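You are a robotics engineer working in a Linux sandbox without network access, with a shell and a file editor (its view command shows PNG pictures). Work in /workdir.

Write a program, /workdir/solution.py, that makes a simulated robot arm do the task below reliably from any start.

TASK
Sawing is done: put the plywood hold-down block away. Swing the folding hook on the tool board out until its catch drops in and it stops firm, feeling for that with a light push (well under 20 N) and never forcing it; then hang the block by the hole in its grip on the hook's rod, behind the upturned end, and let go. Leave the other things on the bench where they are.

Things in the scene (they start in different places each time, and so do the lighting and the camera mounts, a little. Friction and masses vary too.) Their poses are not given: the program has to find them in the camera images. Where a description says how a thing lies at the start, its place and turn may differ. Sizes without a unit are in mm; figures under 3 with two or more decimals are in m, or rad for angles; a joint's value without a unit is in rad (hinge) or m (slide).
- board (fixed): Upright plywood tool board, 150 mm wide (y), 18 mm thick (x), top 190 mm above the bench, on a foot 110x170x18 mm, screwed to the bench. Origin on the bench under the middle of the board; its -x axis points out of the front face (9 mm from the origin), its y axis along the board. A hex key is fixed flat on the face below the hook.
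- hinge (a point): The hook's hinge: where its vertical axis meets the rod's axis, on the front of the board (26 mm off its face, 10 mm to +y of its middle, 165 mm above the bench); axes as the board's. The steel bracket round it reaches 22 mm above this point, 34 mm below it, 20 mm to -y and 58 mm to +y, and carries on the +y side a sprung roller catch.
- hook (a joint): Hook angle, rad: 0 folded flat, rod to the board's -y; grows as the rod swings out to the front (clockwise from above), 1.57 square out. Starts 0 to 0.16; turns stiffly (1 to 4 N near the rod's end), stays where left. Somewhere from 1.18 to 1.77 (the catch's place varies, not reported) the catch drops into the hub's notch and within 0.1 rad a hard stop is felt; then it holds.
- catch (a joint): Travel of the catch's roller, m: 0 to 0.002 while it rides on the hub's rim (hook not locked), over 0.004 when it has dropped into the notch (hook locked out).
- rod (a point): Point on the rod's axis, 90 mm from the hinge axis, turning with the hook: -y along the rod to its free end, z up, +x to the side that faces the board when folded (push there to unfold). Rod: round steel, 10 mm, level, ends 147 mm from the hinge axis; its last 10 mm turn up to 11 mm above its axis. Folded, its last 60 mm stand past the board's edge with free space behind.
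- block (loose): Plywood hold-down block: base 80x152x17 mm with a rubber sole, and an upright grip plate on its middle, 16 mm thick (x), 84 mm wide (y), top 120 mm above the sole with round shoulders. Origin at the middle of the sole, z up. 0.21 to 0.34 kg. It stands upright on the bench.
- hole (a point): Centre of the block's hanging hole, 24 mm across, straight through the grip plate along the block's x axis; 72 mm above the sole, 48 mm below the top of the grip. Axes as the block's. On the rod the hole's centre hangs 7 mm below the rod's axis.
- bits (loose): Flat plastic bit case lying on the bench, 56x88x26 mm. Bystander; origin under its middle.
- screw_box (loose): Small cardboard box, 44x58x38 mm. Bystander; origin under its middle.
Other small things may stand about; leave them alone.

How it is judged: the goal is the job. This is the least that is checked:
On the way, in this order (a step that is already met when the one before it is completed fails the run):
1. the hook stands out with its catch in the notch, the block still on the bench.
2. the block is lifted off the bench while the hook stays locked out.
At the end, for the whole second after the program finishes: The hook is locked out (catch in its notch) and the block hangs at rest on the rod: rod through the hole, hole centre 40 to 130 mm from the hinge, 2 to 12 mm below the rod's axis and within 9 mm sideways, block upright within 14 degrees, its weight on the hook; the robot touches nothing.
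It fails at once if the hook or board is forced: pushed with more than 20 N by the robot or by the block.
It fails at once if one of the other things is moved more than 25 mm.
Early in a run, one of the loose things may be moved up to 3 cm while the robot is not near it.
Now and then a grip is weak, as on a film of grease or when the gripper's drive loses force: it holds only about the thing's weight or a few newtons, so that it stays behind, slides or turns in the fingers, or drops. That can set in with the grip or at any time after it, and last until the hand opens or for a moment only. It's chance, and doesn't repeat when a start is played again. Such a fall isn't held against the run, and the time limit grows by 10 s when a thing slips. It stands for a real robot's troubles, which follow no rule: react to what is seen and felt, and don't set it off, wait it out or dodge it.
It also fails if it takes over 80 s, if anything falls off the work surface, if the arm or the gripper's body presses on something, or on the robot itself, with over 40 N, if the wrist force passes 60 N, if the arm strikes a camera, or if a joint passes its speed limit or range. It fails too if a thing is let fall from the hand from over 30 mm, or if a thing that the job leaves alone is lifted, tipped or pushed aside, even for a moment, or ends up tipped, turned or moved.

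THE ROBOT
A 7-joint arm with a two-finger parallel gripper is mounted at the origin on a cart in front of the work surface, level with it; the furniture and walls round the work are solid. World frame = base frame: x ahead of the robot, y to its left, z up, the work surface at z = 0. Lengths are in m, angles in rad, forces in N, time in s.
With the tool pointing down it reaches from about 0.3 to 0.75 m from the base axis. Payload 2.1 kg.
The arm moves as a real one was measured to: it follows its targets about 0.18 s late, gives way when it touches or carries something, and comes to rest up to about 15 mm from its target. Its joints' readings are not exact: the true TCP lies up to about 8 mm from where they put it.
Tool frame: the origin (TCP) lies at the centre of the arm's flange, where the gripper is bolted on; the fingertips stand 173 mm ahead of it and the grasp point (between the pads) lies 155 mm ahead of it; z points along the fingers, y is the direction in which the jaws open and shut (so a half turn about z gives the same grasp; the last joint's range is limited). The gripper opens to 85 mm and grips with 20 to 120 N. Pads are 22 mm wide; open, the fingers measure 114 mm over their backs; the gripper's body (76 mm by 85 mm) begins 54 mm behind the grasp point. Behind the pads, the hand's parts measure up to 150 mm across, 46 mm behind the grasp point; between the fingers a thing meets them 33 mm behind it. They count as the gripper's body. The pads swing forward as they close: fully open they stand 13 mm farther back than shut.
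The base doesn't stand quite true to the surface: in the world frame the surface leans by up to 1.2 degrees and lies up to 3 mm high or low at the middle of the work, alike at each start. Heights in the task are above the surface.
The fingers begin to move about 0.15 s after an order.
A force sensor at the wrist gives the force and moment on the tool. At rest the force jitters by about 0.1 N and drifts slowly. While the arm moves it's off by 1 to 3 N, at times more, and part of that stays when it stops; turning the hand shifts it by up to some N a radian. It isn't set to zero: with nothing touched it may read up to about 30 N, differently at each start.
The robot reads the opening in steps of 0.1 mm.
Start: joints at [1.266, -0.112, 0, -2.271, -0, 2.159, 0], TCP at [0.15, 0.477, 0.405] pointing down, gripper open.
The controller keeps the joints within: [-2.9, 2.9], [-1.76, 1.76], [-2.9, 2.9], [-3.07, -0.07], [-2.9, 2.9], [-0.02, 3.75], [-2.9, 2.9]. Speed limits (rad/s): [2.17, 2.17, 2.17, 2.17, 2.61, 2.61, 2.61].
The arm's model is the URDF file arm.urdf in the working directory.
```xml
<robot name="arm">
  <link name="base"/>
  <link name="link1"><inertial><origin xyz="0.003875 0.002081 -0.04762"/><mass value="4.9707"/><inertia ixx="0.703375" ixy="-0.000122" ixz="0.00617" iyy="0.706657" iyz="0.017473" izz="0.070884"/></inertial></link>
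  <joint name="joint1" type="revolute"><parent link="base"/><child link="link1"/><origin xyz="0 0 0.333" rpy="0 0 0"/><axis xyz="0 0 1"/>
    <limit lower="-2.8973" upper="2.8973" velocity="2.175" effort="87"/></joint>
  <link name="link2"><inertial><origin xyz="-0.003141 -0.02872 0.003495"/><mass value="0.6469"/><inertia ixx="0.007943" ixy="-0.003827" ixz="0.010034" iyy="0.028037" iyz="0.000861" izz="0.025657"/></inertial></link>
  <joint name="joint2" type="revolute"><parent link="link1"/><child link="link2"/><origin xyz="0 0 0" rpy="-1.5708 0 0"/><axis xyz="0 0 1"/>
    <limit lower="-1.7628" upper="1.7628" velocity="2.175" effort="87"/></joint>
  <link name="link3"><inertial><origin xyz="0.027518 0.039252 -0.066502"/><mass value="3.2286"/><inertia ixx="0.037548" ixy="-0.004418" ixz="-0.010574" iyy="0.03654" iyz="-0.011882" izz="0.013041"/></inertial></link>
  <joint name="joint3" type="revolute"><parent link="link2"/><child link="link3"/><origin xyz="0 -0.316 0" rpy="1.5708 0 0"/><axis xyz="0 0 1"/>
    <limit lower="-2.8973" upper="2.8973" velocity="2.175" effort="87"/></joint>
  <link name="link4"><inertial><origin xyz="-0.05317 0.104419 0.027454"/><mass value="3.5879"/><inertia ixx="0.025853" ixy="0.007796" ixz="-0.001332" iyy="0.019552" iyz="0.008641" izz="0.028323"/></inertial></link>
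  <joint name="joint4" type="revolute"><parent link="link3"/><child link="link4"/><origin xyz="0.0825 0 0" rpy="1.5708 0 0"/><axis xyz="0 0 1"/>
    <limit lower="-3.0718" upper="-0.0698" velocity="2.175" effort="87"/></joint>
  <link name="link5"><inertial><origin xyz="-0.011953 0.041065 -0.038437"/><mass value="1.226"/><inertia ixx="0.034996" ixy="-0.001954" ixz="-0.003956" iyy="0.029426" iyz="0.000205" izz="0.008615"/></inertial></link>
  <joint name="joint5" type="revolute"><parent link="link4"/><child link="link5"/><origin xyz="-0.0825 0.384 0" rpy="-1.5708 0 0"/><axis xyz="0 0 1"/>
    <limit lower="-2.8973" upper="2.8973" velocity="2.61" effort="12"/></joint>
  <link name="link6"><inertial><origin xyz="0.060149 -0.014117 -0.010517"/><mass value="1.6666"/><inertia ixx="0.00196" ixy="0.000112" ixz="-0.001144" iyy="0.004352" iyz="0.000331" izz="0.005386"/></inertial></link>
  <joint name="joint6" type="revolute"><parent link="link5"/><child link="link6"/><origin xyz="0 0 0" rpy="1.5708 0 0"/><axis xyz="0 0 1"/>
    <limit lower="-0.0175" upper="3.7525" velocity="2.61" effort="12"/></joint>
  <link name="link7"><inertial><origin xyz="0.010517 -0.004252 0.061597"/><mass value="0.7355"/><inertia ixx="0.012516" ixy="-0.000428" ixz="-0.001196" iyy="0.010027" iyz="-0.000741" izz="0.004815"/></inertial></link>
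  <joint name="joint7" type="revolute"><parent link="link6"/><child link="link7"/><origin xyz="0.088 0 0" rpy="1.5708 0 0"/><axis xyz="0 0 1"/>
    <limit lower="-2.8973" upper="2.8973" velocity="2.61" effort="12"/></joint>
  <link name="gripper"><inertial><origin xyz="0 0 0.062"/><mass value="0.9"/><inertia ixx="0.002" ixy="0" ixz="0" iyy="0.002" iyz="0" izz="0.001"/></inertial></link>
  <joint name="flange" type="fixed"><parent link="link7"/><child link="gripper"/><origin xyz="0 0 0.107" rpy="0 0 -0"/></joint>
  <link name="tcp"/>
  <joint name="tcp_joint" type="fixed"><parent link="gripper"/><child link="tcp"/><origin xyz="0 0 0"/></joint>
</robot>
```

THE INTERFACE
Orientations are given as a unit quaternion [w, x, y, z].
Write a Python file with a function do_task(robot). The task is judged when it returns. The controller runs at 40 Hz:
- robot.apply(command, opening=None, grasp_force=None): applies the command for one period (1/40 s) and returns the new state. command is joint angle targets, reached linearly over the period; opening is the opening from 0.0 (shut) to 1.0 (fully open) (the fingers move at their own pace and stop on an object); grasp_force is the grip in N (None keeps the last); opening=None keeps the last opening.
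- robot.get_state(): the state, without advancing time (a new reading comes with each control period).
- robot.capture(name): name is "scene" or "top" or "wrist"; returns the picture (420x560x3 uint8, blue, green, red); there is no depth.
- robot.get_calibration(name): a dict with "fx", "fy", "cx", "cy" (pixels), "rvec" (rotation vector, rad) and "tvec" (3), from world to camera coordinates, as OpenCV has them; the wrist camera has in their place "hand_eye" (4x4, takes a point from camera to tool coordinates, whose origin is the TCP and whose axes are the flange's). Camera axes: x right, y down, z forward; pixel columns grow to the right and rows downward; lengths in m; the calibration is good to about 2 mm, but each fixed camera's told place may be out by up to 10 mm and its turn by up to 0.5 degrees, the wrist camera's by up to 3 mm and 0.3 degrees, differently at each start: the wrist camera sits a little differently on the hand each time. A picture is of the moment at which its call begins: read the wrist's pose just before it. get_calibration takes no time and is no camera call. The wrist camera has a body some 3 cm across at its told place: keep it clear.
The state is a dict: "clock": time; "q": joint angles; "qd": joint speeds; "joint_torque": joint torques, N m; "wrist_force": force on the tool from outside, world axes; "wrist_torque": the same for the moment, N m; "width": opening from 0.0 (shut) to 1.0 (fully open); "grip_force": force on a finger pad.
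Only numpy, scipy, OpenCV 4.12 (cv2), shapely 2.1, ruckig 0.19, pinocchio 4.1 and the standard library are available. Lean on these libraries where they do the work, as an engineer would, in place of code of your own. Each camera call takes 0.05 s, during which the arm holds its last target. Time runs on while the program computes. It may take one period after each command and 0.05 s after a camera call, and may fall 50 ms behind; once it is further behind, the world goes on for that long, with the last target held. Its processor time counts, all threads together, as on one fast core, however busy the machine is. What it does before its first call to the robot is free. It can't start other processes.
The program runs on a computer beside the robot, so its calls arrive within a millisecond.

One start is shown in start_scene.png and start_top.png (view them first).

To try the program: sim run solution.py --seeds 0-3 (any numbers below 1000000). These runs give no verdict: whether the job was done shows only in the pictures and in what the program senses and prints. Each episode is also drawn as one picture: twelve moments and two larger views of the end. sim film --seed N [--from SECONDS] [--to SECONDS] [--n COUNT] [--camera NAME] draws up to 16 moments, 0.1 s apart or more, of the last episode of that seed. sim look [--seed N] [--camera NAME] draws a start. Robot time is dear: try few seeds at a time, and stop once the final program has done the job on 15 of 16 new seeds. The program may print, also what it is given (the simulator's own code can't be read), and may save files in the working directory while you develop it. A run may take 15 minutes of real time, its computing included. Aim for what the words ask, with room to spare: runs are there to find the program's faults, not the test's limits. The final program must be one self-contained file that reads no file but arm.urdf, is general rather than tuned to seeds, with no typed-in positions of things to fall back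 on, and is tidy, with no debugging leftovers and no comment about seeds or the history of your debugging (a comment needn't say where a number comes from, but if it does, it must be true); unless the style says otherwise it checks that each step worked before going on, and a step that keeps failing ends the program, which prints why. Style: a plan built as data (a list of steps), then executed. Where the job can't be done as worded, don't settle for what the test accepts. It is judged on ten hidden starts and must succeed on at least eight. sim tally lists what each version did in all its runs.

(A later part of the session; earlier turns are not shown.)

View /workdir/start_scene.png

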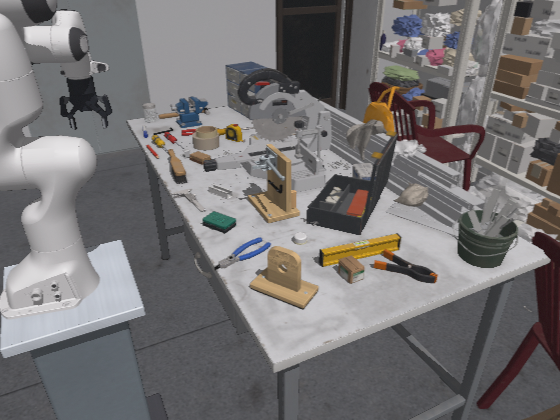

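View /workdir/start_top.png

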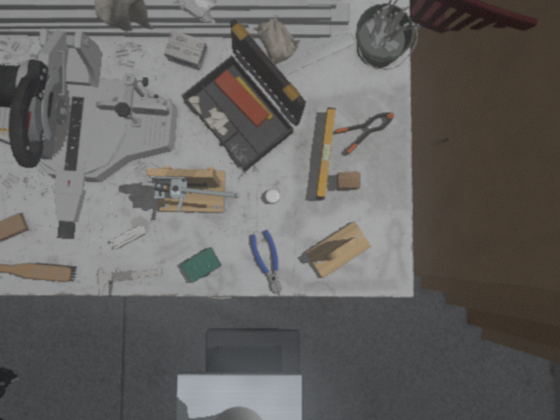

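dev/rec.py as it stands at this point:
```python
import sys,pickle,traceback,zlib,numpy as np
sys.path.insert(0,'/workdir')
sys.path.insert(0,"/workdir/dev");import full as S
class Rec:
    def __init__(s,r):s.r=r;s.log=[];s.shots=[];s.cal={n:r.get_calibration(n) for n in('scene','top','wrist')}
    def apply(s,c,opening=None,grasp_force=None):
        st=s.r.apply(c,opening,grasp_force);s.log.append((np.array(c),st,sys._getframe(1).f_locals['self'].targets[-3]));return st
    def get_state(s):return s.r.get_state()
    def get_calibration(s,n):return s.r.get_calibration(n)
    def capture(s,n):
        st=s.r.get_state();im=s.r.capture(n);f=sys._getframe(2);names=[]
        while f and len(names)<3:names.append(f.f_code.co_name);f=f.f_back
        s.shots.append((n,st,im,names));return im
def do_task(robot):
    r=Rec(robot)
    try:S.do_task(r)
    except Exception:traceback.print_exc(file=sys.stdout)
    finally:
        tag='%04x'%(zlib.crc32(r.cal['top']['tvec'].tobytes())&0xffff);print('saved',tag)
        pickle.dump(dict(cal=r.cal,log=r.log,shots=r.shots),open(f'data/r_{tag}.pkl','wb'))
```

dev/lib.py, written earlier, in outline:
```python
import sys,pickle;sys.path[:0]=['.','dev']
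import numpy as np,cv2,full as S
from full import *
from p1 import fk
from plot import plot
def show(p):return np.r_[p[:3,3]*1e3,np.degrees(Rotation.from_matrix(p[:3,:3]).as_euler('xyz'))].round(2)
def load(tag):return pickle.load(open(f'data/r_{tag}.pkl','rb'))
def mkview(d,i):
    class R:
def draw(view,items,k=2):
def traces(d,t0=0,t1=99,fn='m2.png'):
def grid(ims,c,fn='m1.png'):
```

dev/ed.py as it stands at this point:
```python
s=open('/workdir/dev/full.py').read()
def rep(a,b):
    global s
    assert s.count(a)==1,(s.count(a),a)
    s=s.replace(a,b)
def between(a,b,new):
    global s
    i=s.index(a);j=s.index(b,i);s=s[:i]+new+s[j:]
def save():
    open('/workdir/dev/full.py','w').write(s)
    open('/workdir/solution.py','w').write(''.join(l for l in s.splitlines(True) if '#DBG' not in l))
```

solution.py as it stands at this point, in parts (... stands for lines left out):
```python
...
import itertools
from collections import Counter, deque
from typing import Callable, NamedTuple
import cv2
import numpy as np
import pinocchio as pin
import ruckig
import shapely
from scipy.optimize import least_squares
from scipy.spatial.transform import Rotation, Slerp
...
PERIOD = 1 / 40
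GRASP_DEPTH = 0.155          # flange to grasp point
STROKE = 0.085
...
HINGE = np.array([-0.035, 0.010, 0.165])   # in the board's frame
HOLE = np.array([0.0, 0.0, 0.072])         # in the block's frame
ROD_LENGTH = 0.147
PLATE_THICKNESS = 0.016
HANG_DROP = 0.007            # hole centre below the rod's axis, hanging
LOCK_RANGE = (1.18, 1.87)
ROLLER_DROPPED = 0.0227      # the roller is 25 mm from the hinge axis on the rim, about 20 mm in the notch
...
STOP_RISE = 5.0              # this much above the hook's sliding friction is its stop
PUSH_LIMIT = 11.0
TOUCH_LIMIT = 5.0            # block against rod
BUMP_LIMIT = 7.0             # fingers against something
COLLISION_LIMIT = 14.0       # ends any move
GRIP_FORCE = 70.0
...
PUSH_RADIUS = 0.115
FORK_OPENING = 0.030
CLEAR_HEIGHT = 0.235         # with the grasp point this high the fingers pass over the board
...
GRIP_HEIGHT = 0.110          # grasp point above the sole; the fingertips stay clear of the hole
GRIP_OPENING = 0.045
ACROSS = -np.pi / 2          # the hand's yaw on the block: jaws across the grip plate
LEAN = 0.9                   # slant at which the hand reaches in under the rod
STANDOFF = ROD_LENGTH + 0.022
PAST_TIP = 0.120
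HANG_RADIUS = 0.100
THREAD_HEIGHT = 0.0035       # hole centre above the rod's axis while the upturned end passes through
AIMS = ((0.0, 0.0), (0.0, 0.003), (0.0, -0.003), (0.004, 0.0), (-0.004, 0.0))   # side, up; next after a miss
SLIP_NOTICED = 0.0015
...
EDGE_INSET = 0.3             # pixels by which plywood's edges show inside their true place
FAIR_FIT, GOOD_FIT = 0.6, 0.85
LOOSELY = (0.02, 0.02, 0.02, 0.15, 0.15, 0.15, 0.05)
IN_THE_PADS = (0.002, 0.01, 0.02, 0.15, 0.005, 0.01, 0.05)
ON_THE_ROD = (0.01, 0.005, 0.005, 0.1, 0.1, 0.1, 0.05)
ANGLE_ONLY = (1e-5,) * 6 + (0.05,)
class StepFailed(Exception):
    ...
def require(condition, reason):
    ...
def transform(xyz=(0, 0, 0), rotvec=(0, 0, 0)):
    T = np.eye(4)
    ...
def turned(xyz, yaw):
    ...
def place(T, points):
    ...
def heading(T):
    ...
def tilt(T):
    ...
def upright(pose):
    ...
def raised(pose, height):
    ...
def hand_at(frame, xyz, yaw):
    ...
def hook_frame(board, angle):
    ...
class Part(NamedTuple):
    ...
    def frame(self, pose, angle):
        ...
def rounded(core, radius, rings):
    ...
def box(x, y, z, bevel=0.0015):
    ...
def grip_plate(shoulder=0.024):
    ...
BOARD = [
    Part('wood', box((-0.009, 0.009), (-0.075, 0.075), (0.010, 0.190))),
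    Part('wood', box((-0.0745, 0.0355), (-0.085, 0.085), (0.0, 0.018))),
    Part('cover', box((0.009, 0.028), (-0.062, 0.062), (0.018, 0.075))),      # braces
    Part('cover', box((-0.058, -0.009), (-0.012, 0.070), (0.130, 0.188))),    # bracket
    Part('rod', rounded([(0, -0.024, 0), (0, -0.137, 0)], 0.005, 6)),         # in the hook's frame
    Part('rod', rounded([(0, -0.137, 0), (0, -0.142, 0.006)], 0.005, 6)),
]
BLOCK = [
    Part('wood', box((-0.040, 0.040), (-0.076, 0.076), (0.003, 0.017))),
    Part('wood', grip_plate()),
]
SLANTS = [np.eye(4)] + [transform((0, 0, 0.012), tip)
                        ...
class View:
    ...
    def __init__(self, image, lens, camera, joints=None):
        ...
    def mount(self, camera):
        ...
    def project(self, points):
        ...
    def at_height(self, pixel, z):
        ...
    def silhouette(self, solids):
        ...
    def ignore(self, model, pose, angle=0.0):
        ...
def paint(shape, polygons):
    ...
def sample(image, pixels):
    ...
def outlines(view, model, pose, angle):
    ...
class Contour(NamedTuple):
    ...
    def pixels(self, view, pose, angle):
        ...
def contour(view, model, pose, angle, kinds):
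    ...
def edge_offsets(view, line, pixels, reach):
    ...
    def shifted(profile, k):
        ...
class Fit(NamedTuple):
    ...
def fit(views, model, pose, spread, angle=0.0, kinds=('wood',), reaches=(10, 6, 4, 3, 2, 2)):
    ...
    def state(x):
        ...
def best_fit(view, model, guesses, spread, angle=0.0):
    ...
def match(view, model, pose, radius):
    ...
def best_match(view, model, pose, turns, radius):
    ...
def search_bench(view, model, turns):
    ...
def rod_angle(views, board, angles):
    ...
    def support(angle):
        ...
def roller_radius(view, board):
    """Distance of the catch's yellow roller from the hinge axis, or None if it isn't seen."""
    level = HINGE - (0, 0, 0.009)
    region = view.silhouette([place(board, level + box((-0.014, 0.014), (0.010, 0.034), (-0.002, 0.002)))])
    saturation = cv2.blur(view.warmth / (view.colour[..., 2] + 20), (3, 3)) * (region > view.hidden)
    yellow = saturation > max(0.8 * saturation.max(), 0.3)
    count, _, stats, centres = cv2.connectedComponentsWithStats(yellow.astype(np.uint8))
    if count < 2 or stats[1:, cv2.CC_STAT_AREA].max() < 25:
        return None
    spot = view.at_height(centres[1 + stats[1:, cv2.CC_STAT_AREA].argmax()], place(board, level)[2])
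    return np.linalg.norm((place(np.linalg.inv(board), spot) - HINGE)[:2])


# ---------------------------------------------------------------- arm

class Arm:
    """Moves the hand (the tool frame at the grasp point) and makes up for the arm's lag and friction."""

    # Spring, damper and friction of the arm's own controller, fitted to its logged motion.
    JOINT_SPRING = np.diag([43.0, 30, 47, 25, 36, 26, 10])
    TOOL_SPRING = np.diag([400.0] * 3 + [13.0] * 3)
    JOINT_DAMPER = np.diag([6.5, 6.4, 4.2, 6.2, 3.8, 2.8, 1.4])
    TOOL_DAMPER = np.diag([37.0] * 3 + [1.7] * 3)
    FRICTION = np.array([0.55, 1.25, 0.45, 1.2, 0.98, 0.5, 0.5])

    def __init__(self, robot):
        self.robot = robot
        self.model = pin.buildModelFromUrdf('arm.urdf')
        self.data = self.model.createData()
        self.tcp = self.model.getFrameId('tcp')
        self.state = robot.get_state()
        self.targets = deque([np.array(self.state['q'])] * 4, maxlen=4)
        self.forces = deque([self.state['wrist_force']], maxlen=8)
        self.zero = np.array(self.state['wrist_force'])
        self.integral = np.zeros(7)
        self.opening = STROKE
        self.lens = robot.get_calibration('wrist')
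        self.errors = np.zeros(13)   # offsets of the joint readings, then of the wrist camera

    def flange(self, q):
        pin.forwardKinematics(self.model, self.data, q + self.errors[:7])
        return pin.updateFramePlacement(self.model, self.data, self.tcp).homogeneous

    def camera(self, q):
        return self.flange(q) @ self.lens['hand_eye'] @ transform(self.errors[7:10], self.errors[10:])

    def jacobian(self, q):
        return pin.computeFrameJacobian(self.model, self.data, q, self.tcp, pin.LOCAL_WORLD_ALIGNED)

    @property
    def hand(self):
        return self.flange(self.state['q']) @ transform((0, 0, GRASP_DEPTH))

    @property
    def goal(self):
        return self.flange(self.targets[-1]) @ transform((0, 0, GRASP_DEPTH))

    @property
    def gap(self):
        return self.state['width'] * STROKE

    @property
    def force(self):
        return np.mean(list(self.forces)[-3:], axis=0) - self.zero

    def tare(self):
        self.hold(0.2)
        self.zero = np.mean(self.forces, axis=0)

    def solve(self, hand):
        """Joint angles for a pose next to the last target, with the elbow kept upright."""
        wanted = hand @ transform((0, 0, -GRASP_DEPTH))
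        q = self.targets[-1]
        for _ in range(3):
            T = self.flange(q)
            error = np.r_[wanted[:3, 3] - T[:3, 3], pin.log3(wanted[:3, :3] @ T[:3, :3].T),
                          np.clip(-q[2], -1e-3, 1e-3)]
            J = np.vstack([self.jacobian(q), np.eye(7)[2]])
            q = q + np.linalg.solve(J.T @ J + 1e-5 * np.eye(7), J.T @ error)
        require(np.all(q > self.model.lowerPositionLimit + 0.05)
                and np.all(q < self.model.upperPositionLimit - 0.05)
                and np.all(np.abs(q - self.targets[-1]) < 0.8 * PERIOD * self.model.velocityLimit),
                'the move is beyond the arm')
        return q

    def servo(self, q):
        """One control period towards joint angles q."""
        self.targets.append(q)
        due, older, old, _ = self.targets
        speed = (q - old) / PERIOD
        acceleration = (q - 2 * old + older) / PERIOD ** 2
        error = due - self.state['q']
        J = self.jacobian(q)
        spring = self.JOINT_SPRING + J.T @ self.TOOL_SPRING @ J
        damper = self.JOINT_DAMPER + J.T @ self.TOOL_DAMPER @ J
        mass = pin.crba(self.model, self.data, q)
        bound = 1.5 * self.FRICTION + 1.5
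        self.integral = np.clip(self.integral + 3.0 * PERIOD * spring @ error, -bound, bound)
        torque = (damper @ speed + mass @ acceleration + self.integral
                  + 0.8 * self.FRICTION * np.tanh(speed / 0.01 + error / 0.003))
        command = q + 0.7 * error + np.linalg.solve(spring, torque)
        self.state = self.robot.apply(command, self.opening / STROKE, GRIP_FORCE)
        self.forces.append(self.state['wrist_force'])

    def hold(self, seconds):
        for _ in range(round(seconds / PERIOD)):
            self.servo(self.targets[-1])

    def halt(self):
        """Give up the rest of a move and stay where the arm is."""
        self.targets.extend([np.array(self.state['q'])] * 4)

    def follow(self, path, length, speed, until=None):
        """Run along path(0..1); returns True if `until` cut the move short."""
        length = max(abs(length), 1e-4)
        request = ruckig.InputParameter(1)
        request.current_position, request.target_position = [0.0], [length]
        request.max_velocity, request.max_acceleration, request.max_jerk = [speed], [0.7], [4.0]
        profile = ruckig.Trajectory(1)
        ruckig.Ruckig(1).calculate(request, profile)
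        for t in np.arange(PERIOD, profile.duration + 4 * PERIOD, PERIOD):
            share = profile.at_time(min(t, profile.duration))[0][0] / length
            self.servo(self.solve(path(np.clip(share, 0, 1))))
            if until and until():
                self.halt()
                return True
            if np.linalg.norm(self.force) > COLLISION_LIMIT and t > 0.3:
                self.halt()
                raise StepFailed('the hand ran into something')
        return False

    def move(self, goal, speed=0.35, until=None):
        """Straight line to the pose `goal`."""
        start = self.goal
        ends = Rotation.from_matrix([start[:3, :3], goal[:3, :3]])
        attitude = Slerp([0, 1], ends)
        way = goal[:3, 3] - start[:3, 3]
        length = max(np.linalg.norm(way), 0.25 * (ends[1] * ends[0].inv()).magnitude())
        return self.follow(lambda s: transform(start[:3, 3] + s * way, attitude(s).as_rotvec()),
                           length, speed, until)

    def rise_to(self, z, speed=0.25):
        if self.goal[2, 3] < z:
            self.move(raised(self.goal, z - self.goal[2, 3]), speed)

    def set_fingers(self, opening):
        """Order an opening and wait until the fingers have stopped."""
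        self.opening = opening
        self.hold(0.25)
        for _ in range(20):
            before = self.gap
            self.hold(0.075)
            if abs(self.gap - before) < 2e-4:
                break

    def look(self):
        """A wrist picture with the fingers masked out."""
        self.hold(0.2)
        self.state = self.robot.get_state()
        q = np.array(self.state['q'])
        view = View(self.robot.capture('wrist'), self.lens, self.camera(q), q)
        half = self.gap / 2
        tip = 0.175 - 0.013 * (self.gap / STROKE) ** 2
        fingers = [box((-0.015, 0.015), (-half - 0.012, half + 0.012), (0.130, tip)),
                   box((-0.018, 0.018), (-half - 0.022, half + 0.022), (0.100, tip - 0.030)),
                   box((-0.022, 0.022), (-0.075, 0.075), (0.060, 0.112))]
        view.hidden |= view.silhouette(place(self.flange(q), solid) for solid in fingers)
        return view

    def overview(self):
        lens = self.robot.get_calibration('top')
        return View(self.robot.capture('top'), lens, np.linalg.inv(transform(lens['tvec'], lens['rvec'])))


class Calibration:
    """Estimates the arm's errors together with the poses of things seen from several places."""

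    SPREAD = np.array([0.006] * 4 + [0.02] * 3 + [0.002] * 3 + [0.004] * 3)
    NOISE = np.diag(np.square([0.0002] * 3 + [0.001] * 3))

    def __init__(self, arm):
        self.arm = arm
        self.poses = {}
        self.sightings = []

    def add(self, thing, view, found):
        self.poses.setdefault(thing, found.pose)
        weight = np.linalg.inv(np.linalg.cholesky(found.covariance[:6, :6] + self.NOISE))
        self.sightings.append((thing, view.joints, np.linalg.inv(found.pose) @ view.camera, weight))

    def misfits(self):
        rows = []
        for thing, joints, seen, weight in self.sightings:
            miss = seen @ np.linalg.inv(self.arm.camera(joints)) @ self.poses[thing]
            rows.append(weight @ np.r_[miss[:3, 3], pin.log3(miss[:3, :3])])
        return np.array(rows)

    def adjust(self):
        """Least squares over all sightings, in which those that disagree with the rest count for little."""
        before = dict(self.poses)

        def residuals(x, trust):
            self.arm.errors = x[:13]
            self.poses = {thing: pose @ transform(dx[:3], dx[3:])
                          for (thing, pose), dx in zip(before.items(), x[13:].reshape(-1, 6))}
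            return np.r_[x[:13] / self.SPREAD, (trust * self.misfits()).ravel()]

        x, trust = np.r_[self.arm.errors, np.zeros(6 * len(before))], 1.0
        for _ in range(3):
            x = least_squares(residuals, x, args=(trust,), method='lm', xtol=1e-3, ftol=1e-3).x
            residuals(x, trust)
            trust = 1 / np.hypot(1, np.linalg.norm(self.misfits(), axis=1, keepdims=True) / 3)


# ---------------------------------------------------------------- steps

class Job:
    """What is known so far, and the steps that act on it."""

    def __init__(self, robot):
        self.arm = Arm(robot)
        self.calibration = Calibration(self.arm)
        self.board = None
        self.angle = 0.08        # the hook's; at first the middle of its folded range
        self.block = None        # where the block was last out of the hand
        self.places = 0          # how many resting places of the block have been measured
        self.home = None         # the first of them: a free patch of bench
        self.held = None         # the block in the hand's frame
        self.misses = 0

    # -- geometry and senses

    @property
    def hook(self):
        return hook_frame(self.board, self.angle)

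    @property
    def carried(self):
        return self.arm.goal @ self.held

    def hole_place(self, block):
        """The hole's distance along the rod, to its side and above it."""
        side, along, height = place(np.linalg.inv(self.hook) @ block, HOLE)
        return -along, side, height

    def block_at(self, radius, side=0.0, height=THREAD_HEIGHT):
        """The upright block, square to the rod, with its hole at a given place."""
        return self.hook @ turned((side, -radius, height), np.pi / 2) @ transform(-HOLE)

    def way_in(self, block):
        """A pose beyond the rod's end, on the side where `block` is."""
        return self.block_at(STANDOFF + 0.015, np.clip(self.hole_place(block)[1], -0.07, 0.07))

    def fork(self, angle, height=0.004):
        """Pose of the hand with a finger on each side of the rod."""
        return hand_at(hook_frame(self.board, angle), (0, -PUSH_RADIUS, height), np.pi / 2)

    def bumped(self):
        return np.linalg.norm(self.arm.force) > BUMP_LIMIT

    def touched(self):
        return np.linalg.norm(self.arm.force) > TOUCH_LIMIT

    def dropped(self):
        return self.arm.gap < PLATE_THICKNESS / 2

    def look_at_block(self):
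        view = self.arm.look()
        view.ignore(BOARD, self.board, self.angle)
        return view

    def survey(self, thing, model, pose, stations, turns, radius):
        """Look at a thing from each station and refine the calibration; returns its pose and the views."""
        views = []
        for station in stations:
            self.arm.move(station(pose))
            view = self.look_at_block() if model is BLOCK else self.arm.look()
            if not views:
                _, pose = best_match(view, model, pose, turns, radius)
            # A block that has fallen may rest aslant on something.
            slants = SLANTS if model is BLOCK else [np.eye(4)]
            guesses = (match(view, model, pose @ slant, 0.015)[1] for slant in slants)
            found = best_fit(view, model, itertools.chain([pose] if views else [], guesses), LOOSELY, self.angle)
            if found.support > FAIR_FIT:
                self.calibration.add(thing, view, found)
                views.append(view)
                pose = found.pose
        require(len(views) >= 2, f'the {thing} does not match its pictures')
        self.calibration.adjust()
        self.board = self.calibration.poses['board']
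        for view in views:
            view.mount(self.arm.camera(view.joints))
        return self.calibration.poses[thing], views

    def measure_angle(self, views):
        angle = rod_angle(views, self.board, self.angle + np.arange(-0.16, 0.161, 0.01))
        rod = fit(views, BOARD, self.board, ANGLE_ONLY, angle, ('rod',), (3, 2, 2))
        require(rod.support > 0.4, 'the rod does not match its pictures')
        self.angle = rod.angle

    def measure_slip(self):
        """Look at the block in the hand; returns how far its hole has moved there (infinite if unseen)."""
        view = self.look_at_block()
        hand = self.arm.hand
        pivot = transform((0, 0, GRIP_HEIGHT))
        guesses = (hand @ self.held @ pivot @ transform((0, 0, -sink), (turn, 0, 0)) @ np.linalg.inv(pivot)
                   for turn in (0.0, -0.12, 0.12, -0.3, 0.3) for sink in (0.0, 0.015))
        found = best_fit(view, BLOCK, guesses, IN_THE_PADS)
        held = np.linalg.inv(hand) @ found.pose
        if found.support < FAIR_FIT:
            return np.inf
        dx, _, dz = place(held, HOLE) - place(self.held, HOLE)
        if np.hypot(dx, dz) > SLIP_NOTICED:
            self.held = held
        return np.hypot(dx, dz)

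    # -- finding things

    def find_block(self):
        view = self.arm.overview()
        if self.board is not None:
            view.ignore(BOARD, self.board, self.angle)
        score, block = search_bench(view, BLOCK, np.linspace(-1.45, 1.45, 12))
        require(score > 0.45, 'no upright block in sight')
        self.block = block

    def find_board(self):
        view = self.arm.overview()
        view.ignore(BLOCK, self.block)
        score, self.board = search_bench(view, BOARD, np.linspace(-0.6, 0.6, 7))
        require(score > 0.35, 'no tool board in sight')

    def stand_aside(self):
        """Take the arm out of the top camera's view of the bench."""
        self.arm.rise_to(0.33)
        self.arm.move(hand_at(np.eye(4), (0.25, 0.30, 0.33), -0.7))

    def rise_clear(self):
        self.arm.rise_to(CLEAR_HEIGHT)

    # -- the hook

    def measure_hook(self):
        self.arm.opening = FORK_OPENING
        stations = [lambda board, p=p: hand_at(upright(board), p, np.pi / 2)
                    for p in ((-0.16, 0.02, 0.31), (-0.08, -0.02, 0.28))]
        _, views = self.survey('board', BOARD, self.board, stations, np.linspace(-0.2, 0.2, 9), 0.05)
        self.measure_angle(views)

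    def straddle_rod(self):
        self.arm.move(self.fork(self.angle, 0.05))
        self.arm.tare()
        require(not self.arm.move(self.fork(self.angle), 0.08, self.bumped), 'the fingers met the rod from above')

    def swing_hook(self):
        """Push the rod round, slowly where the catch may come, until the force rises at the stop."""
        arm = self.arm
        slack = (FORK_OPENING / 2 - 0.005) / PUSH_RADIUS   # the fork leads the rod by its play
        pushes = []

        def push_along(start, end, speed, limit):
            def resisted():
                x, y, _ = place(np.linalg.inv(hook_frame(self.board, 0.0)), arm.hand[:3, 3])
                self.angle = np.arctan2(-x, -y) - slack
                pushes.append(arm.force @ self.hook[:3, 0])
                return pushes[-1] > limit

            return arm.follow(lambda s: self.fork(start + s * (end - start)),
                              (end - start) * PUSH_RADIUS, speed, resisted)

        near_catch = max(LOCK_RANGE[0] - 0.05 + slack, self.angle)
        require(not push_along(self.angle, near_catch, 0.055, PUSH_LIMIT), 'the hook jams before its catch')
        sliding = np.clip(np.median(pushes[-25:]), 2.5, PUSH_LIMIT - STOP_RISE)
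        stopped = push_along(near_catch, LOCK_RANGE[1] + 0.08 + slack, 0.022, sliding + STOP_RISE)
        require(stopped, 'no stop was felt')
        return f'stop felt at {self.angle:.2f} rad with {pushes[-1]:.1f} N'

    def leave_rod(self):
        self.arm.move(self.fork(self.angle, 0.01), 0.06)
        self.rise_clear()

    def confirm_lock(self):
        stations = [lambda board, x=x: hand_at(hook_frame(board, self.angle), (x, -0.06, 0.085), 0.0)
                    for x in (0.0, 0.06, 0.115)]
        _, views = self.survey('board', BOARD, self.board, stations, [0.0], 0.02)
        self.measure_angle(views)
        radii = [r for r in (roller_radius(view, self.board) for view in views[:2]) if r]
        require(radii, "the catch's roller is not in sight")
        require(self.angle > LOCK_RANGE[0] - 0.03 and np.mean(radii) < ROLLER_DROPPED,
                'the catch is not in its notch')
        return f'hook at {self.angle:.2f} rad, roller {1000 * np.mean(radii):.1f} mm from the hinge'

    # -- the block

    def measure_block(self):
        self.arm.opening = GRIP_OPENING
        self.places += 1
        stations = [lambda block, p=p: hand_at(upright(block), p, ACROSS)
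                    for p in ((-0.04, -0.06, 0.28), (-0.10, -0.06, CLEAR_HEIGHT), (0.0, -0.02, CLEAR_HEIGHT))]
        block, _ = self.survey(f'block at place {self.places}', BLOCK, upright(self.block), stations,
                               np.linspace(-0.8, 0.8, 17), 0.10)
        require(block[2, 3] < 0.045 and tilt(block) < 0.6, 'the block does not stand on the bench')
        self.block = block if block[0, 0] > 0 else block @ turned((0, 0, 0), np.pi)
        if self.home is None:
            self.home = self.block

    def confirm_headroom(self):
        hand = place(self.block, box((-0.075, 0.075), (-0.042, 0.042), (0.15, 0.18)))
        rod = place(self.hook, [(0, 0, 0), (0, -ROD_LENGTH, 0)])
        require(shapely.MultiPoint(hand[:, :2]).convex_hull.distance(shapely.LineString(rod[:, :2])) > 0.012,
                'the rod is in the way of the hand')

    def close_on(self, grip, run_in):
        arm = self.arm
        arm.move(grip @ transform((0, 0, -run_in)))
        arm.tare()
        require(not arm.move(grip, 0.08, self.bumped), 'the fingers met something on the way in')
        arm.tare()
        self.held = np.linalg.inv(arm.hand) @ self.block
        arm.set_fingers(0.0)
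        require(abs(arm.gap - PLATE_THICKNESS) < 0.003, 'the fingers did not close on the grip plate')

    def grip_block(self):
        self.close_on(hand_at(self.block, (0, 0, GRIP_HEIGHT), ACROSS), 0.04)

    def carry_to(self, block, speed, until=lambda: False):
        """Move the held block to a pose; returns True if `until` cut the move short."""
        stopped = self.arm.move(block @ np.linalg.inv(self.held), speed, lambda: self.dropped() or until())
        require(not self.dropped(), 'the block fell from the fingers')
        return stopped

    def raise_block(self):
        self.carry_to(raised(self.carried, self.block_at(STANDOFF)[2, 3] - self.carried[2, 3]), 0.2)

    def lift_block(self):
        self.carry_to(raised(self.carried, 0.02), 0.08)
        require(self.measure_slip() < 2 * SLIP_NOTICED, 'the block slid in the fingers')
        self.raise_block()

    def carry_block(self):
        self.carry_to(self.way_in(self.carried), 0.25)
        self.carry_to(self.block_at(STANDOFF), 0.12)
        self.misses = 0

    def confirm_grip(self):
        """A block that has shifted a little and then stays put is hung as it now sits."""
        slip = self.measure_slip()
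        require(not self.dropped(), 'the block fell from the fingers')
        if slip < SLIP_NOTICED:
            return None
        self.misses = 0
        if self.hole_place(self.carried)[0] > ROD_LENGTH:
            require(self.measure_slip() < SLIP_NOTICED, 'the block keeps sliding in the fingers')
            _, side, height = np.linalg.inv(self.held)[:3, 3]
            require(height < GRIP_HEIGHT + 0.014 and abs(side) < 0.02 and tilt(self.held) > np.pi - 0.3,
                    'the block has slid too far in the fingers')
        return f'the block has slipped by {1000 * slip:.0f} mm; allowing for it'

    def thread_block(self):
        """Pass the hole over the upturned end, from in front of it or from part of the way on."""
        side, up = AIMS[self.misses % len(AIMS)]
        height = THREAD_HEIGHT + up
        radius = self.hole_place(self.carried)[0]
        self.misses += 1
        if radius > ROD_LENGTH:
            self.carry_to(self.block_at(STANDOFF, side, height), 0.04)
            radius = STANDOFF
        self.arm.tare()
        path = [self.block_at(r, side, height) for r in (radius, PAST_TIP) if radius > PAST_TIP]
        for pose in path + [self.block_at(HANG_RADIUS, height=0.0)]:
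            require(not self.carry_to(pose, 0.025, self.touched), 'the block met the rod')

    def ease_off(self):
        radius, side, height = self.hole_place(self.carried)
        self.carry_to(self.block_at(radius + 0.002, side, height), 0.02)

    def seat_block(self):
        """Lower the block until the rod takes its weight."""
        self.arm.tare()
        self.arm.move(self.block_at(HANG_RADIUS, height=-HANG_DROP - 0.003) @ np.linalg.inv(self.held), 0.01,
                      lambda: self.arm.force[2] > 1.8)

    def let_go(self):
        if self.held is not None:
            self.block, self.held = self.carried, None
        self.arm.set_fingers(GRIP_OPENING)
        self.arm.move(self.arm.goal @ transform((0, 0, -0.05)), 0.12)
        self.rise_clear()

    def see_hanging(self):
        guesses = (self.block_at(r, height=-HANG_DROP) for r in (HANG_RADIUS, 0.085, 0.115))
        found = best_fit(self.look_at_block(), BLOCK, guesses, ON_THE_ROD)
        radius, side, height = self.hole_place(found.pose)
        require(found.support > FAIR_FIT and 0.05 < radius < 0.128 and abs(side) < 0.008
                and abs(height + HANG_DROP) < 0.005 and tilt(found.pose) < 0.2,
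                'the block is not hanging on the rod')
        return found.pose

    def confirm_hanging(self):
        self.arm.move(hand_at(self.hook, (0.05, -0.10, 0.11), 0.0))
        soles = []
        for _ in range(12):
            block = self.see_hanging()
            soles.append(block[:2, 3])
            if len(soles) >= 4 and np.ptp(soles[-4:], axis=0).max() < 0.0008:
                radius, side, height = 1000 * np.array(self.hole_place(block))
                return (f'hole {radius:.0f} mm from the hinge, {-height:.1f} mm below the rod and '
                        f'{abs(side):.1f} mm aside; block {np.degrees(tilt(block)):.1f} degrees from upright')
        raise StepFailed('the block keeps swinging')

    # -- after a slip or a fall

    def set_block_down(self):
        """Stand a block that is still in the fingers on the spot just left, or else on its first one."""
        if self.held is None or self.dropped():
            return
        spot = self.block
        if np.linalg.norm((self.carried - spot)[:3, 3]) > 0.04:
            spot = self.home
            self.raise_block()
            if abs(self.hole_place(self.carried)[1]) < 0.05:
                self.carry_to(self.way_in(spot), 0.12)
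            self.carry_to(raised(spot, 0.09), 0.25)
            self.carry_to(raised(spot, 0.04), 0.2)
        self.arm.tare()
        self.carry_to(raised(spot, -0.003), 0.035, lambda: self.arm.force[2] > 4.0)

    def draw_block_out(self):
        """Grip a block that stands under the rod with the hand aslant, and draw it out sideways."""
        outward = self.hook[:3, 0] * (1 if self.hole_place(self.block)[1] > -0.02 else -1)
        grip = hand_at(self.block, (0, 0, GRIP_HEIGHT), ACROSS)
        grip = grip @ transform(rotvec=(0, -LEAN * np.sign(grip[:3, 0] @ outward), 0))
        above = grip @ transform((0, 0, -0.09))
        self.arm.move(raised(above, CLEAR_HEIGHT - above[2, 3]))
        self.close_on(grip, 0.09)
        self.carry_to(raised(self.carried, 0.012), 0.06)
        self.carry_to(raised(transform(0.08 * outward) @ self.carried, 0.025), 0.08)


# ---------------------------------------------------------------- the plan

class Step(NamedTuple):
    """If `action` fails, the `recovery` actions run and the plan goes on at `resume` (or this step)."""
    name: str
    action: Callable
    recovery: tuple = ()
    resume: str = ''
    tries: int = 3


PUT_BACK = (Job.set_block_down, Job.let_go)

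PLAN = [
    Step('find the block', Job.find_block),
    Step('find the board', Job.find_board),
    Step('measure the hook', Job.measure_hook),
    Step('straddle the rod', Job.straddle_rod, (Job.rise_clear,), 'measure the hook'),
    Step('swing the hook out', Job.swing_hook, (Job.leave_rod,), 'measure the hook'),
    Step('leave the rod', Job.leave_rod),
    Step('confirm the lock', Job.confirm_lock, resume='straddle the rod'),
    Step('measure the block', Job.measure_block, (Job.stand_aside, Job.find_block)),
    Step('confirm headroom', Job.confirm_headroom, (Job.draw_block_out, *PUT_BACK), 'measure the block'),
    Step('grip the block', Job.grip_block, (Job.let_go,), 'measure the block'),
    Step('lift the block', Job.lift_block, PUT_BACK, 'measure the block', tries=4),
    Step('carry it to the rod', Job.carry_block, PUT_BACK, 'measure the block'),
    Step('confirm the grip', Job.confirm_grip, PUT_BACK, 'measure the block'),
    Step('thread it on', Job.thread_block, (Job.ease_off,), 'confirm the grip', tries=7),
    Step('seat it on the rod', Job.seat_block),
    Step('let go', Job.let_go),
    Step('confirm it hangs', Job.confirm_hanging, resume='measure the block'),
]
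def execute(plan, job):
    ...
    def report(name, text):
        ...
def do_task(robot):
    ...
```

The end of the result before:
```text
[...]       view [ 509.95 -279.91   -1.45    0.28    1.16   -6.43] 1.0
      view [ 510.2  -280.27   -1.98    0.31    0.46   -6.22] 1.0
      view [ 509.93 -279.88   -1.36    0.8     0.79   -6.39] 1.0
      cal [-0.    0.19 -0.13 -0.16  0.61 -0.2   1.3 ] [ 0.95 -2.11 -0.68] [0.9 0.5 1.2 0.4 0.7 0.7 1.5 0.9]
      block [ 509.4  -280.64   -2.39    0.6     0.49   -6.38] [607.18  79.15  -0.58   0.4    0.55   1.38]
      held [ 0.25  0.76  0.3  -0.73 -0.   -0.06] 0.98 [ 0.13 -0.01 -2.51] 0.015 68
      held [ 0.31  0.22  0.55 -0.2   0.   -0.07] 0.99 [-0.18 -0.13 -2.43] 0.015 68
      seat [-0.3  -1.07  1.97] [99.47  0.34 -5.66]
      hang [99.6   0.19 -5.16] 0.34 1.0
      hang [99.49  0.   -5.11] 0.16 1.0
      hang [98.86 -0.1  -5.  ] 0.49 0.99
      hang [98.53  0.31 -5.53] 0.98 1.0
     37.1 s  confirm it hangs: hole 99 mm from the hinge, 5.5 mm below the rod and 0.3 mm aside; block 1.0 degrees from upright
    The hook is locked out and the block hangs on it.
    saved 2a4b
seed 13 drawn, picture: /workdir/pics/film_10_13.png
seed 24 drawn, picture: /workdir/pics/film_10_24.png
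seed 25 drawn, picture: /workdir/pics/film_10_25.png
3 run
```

```bash
cd /workdir; cat > dev/e2.py <<'E'
from ed import *
rep("score > 0.45","score > 0.6");rep("score > 0.35","score > 0.6");save()
E
python3 dev/e2.py
cat > dev/fault.py <<'E'
import sys;sys.path[:0]=['/workdir','/workdir/dev']
import rec,numpy as np
S=rec.S
def inject(where,after,periods,opening):
    """open the fingers for a few periods, `after` periods into the named step (once)"""
    st=dict(n=0);ap=rec.Rec.apply
    def apply(s,c,o=None,g=None):
        f=sys._getframe(1);arm=f.f_locals['self']
        while f and f.f_code.co_name!=where:f=f.f_back
        if f or st['n']:
            st['n']+=1
            if after<st['n']<=after+periods:o=opening
        r=s.r.apply(c,o,g);s.log.append((np.array(c),r,arm.targets[-3]));return r
    rec.Rec.apply=apply
E
cat > dev/fa.py <<'E'
import sys;sys.path[:0]=['/workdir/dev']
from fault import *
inject('carry_block',35,8,.25)
do_task=rec.do_task
E
cat > dev/fb.py <<'E'
import sys;sys.path[:0]=['/workdir/dev']
from fault import *
inject('confirm_grip',1,8,.25)
do_task=rec.do_task
E
cat > dev/fc.py <<'E'
import sys;sys.path[:0]=['/workdir/dev']
from fault import *
inject('carry_block',60,1,.2)
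S.AIMS=((0.,.0075),)+S.AIMS
orig=S.Job.swing_hook;n=[0]
def sw(j):
    n[0]+=1;S.STOP_RISE=-4. if n[0]==1 else 5.
    return orig(j)
S.PLAN[4]=S.PLAN[4]._replace(action=sw)
do_task=rec.do_task
E
sim run dev/fa.py --seeds 4; sim run dev/fb.py --seeds 5; sim run dev/fc.py --seeds 6
cat > dev/t12.py <<'E'
from lib import *
d=load('2a4b');im=[s[2] for s in d['shots'][-4:]];print([fk(s[1]['q'])[:3,3]*1e3 for s in d['shots'][-4:]])
grid([im[0]]+[np.clip(128+3*(a.astype(int)-b),0,255).astype(np.uint8) for a,b in zip(im,im[1:])],2)
E
python3 dev/t12.py
```

View /workdir/m1.png

```text
seed 4: ran (50.21 s, 0.31 s of it while the program computed)
  peaks (forces smoothed over 0.04 s; joint_speed as a share of its limit): {'wrist_N': 11.04, 'joint_speed': 0.54}
  printed:
      top block 0.93 [ 528.39 -334.84    0.      0.      0.     16.93]
      top board 0.84 [602.59 103.14   0.     0.     0.   -11.46]
      view [618.76 102.14   2.85   0.15  -0.21  -8.93] 1.0
      view [616.56  99.19   0.19   0.09  -0.08  -8.85] 0.96
      cal [-0.   -0.01 -0.   -0.07  0.62 -0.71  1.01] [-0.08 -0.    0.  ] [0.3 0.5]
      hook [608.43 100.68  -1.73   0.3    0.76 -10.22] [0.08 0.1  0.94] [25.  0.]
      swing [2.5  8.1  1.56]
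     11.6 s  swing the hook out: stop felt at 1.56 rad with 8.1 N
      view [608.67  99.29  -3.77   0.13   1.11 -10.14] 0.99
      view [608.17  99.54  -2.07   0.19   0.85 -10.17] 1.0
      view [607.93 100.03  -0.36   0.14   0.54 -10.18] 0.99
      cal [ 0.    0.03  0.05 -0.12  0.73 -0.41  1.14] [-0.32 -0.17 -0.1 ] [0.7 0.6 1.1 0.3 0.5]
      hook [610.   101.4   -1.92   0.4    0.65 -10.33] [1.56 1.56 0.96] [20.37 20.48 21.28]
     17.7 s  confirm the lock: hook at 1.56 rad, roller 20.4 mm from the hinge
      view [ 558.25 -349.84   -4.35   -0.4     0.51   18.11] 1.0
      view [ 559.4  -349.6    -3.95    0.48   -0.19   18.21] 0.9
      view [ 558.28 -350.09   -3.41    0.01   -0.21   18.19] 1.0
      cal [-0.    0.    0.12 -0.27  0.78 -0.06  1.07] [-0.28 -0.27 -0.17] [0.9 0.8 1.3 0.2 0.8 1.1 2.7 1.1]
      block [ 560.43 -349.69   -3.88    0.22   -0.26   18.31] [611.42 102.78  -1.93   0.5    0.44 -10.21]
      held [-0.22 -0.12 -0.55 -0.15 -0.    0.07] 0.99 [ 0.06 -0.15 -2.08] 0.015 70
     28.3 s  carry it to the rod: failed, the block fell from the fingers
      view [ 478.43 -151.75    2.6     5.77    0.18    7.41] 1.0
      view [ 479.65 -151.62    2.92    5.42   -0.32    7.57] 0.89
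      view [ 478.49 -151.76    3.05    5.85    0.28    7.47] 1.0
      cal [ 0.   -0.02  0.27 -0.34  0.83  0.12  0.93] [-0.26 -0.36 -0.2 ] [1.1 1.1 1.7 0.2 1.2 0.9 2.1 1.  1.  2.9 1.3]
      block [ 480.16 -150.47    2.92    5.67   -0.18    7.74] [612.16 105.16  -1.67   0.59   0.31  -9.94]
      held [-0.2   0.85  0.01 -0.54  0.   -0.02] 1.0 [ 0.26  0.   -2.77] 0.0152 68
      held [-0.17  1.14  0.31 -0.92 -0.   -0.03] 1.0 [ 0.38 -0.31 -2.39] 0.0152 68
      seat [-0.52 -0.9   1.98] [99.75  0.38 -5.42]
      hang [99.11 -0.29 -5.5 ] 0.5 0.99
      hang [98.68 -0.13 -5.65] 0.81 0.99
      hang [99.01  0.11 -5.77] 0.7 1.0
      hang [98.95  0.08 -5.79] 0.7 1.0
     48.9 s  confirm it hangs: hole 99 mm from the hinge, 5.8 mm below the rod and 0.1 mm aside; block 0.7 degrees from upright
    The hook is locked out and the block hangs on it.
    saved fe53
seed 4 drawn, picture: /workdir/pics/film_11_4.png
1 run
seed 5: ran (50.53 s, 1.01 s of it while the program computed)
  peaks (forces smoothed over 0.04 s; joint_speed as a share of its limit): {'wrist_N': 9.47, 'joint_speed': 0.58}
  printed:
      top block 0.94 [ 480.94 -265.9     0.      0.      0.    -34.9 ]
      top board 0.83 [603.17 107.76   0.     0.     0.   -11.46]
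      view [609.42 108.07   3.53   0.03  -0.14  -9.67] 0.99
      view [607.54 105.94   1.22  -0.02   0.02  -9.63] 0.96
      cal [-0.   -0.01 -0.01 -0.05  0.58 -0.54  0.85] [-0.05 -0.01  0.  ] [0.3 0.5]
      hook [601.21 107.48   0.03   0.22   0.66 -10.8 ] [0.08 0.11 0.94] [24.58  0.  ]
      swing [3.09 8.63 1.32]
     10.3 s  swing the hook out: stop felt at 1.32 rad with 8.6 N
      view [604.37 110.09  -0.08   0.27   0.51 -10.62] 0.98
      view [603.7  110.09   0.16   0.28   0.55 -10.7 ] 1.0
      view [602.94 109.8   -3.06   0.33   1.09 -10.7 ] 0.99
      cal [ 0.    0.05 -0.01 -0.14  0.72 -0.25  1.04] [-0.92  1.19  0.37] [0.7 0.8 1.4 0.2 1.2]
      hook [603.86 109.37  -0.46   0.4    0.52 -11.  ] [1.32 1.32 0.96] [20.5  20.38 21.91]
     16.4 s  confirm the lock: hook at 1.32 rad, roller 20.4 mm from the hinge
      view [ 460.34 -257.49   -2.02   -0.84   -0.    -33.7 ] 1.0
      view [ 461.22 -258.46   -2.15    0.13   -0.24  -33.69] 0.91
      view [ 460.48 -257.23   -2.23   -0.13    0.16  -33.67] 1.0
      cal [-0.    0.07 -0.12 -0.36  0.7  -0.03  0.98] [-0.85  1.2   0.39] [0.5 0.7 1.5 0.3 1.3 0.9 3.3 1.2]
      block [ 459.57 -258.05   -3.48    0.11   -0.09  -33.71] [603.42 108.16  -2.16   0.39   0.54 -11.04]
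      held [ 0.1  -0.05 -0.73 -0.16 -0.   -0.08] 0.98 [-0.02  0.13 -2.46] 0.015 70
      held [ 0.25  0.24 -0.81 -0.45  0.   -0.01] 0.99 [ 0.37  0.13 -1.59] 0.0175 0
     29.0 s  thread it on: failed, the block fell from the fingers
     29.0 s  thread it on: while recovering, the block fell from the fingers
      held [-1.   17.47 31.45  6.76  0.03 -0.16] 0.05 [0.03 0.08 0.11] 0.0 0
     29.2 s  confirm the grip: failed, the block fell from the fingers
      view [331.8  135.83  12.01 -10.83  -1.93 -17.16] 0.05
      view [312.78 162.47 -11.09   7.32   3.18  -0.35] 0.23
      view [348.16 218.99   2.07  13.    -0.75  30.24] 0.03
     34.7 s  measure the block: failed, the block at place 2 does not match its pictures
      top block 0.42 [424.2  512.55   0.     0.     0.     4.69]
     37.2 s  measure the block: while recovering, no upright block in sight
      view [344.12 145.77  -0.91  -0.13  -0.05  33.61] 0.02
      view [303.28 107.14  -3.8   -9.62   4.24 -10.71] 0.17
      view [320.59 161.88  22.64 -12.35  -8.91 -16.86] 0.17
     41.8 s  measure the block: failed, the block at place 3 does not match its pictures
      top block 0.42 [424.2  512.55   0.     0.     0.     4.69]
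     44.3 s  measure the block: while recovering, no upright block in sight
      view [336.94 162.89   7.88   0.53 -18.07  34.52] 0.02
      view [338.5  109.8   13.79  -8.24   2.56  19.83] 0.12
      view [310.07 166.95  11.2  -12.42  -0.68 -14.99] 0.15
     48.8 s  measure the block: failed, the block at place 4 does not match its pictures
    Giving up: "measure the block" failed 3 times; the block at place 4 does not match its pictures.
    saved 6269
seed 5 drawn, picture: /workdir/pics/film_12_5.png
1 run
seed 6: ran (50.12 s, 0.42 s of it while the program computed)
  peaks (forces smoothed over 0.04 s; joint_speed as a share of its limit): {'wrist_N': 9.21, 'joint_speed': 0.56}
  printed:
      top block 0.95 [ 453.39 -330.97    0.      0.      0.    -13.28]
      top board 0.77 [571.58 107.1    0.     0.     0.    -2.86]
      view [579.56 112.58   7.26   0.11  -0.33  -1.56] 0.99
      view [577.71 110.34   4.82   0.14  -0.11  -1.47] 0.94
      cal [-0.   -0.02 -0.02 -0.03  0.66 -0.42  1.1 ] [-0.04 -0.01  0.  ] [0.4 0.6]
      hook [573.08 112.15   4.45   0.55   0.33  -2.97] [0.08 0.16 0.87] [24.88  0.  ]
      swing [3.89 4.69 1.14]
      8.8 s  swing the hook out: stop felt at 1.14 rad with 3.7 N
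      view [575.87 110.14  -0.34   0.26   1.11  -2.95] 0.99
      view [574.65 109.67   3.24   0.18   0.65  -3.03] 0.98
      view [574.36 109.46   1.92   0.33   0.84  -2.97] 0.99
      cal [-0.    0.06 -0.01 -0.19  0.8  -0.08  1.19] [-1.52 -0.6  -0.34] [0.7 0.6 2.2 1.  0.8]
      hook [574.43 111.53   2.59   0.56   0.42  -3.16] [1.14 1.15 0.93] [24.83 24.9  24.64]
     14.7 s  confirm the lock: failed, the catch is not in its notch
      swing [2.5  7.92 1.43]
     20.2 s  swing the hook out: stop felt at 1.43 rad with 7.9 N
      view [574.54 111.94  -0.55   0.67   0.85  -3.16] 1.0
      view [574.43 111.55   2.84   0.59   0.36  -3.17] 1.0
      view [574.55 111.34   3.     0.54   0.37  -3.17] 0.99
      cal [-0.    0.1  -0.1  -0.2   0.7  -0.19  1.23] [-1.45 -0.6  -0.33] [0.6 0.7 2.3 1.2 0.9 1.5 0.4 0.4]
      hook [573.41 109.83   1.86   0.46   0.54  -3.24] [1.43 1.44 0.93] [20.42 20.44 21.65]
     26.3 s  confirm the lock: hook at 1.44 rad, roller 20.4 mm from the hinge
      view [ 476.77 -331.29   -0.85   -0.16    2.5   -14.78] 1.0
      view [ 478.16 -331.7    -0.25    0.26   -0.24  -14.73] 0.9
      view [ 476.94 -331.14    0.78    0.97   -0.7   -14.72] 1.0
      cal [ 0.    0.08  0.03 -0.34  0.79  0.02  1.09] [-1.41 -0.65 -0.37] [0.3 0.7 2.4 1.2 0.9 1.6 0.4 0.5 2.2 3.6 2. ]
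      block [ 478.61 -329.92   -0.27    0.76   -0.21  -14.47] [573.44 111.84   1.42   0.54   0.46  -3.01]
      held [-0.06  0.79 -0.63 -0.76 -0.   -0.1 ] 0.99 [ 0.2   0.08 -3.39] 0.0149 69
      held [ 0.37  0.52 -3.19 -0.43  0.   -0.1 ] 0.97 [ 0.33 -0.22 -3.23] 0.0148 72
      held [-0.01  0.03 -0.   -0.03 -0.   -0.01] 0.97 [ 0.27 -0.09 -3.26] 0.0148 72
     39.1 s  confirm the grip: the block has slipped by 3 mm; allowing for it
     41.3 s  thread it on: failed, the block met the rod
      held [ 0.    0.18 -0.17 -0.17  0.    0.  ] 0.99 [ 0.77  0.17 -2.47] 0.0148 71
      seat [-0.16 -1.06  1.93] [99.58  0.13 -5.21]
      hang [99.41 -0.06 -5.28] 0.75 1.0
      hang [98.91 -0.2  -5.4 ] 0.79 1.0
      hang [98.99 -0.03 -5.29] 0.87 1.0
      hang [99.04  0.64 -5.73] 1.3 1.0
     48.8 s  confirm it hangs: hole 99 mm from the hinge, 5.7 mm below the rod and 0.6 mm aside; block 1.3 degrees from upright
    The hook is locked out and the block hangs on it.
    saved 273d
seed 6 drawn, picture: /workdir/pics/film_13_6.png
1 run
[array([485.74,  20.09, 434.62]), array([485.76,  20.1 , 434.65]), array([485.76,  20.11, 434.63]), array([485.75,  20.42, 434.18])]
```

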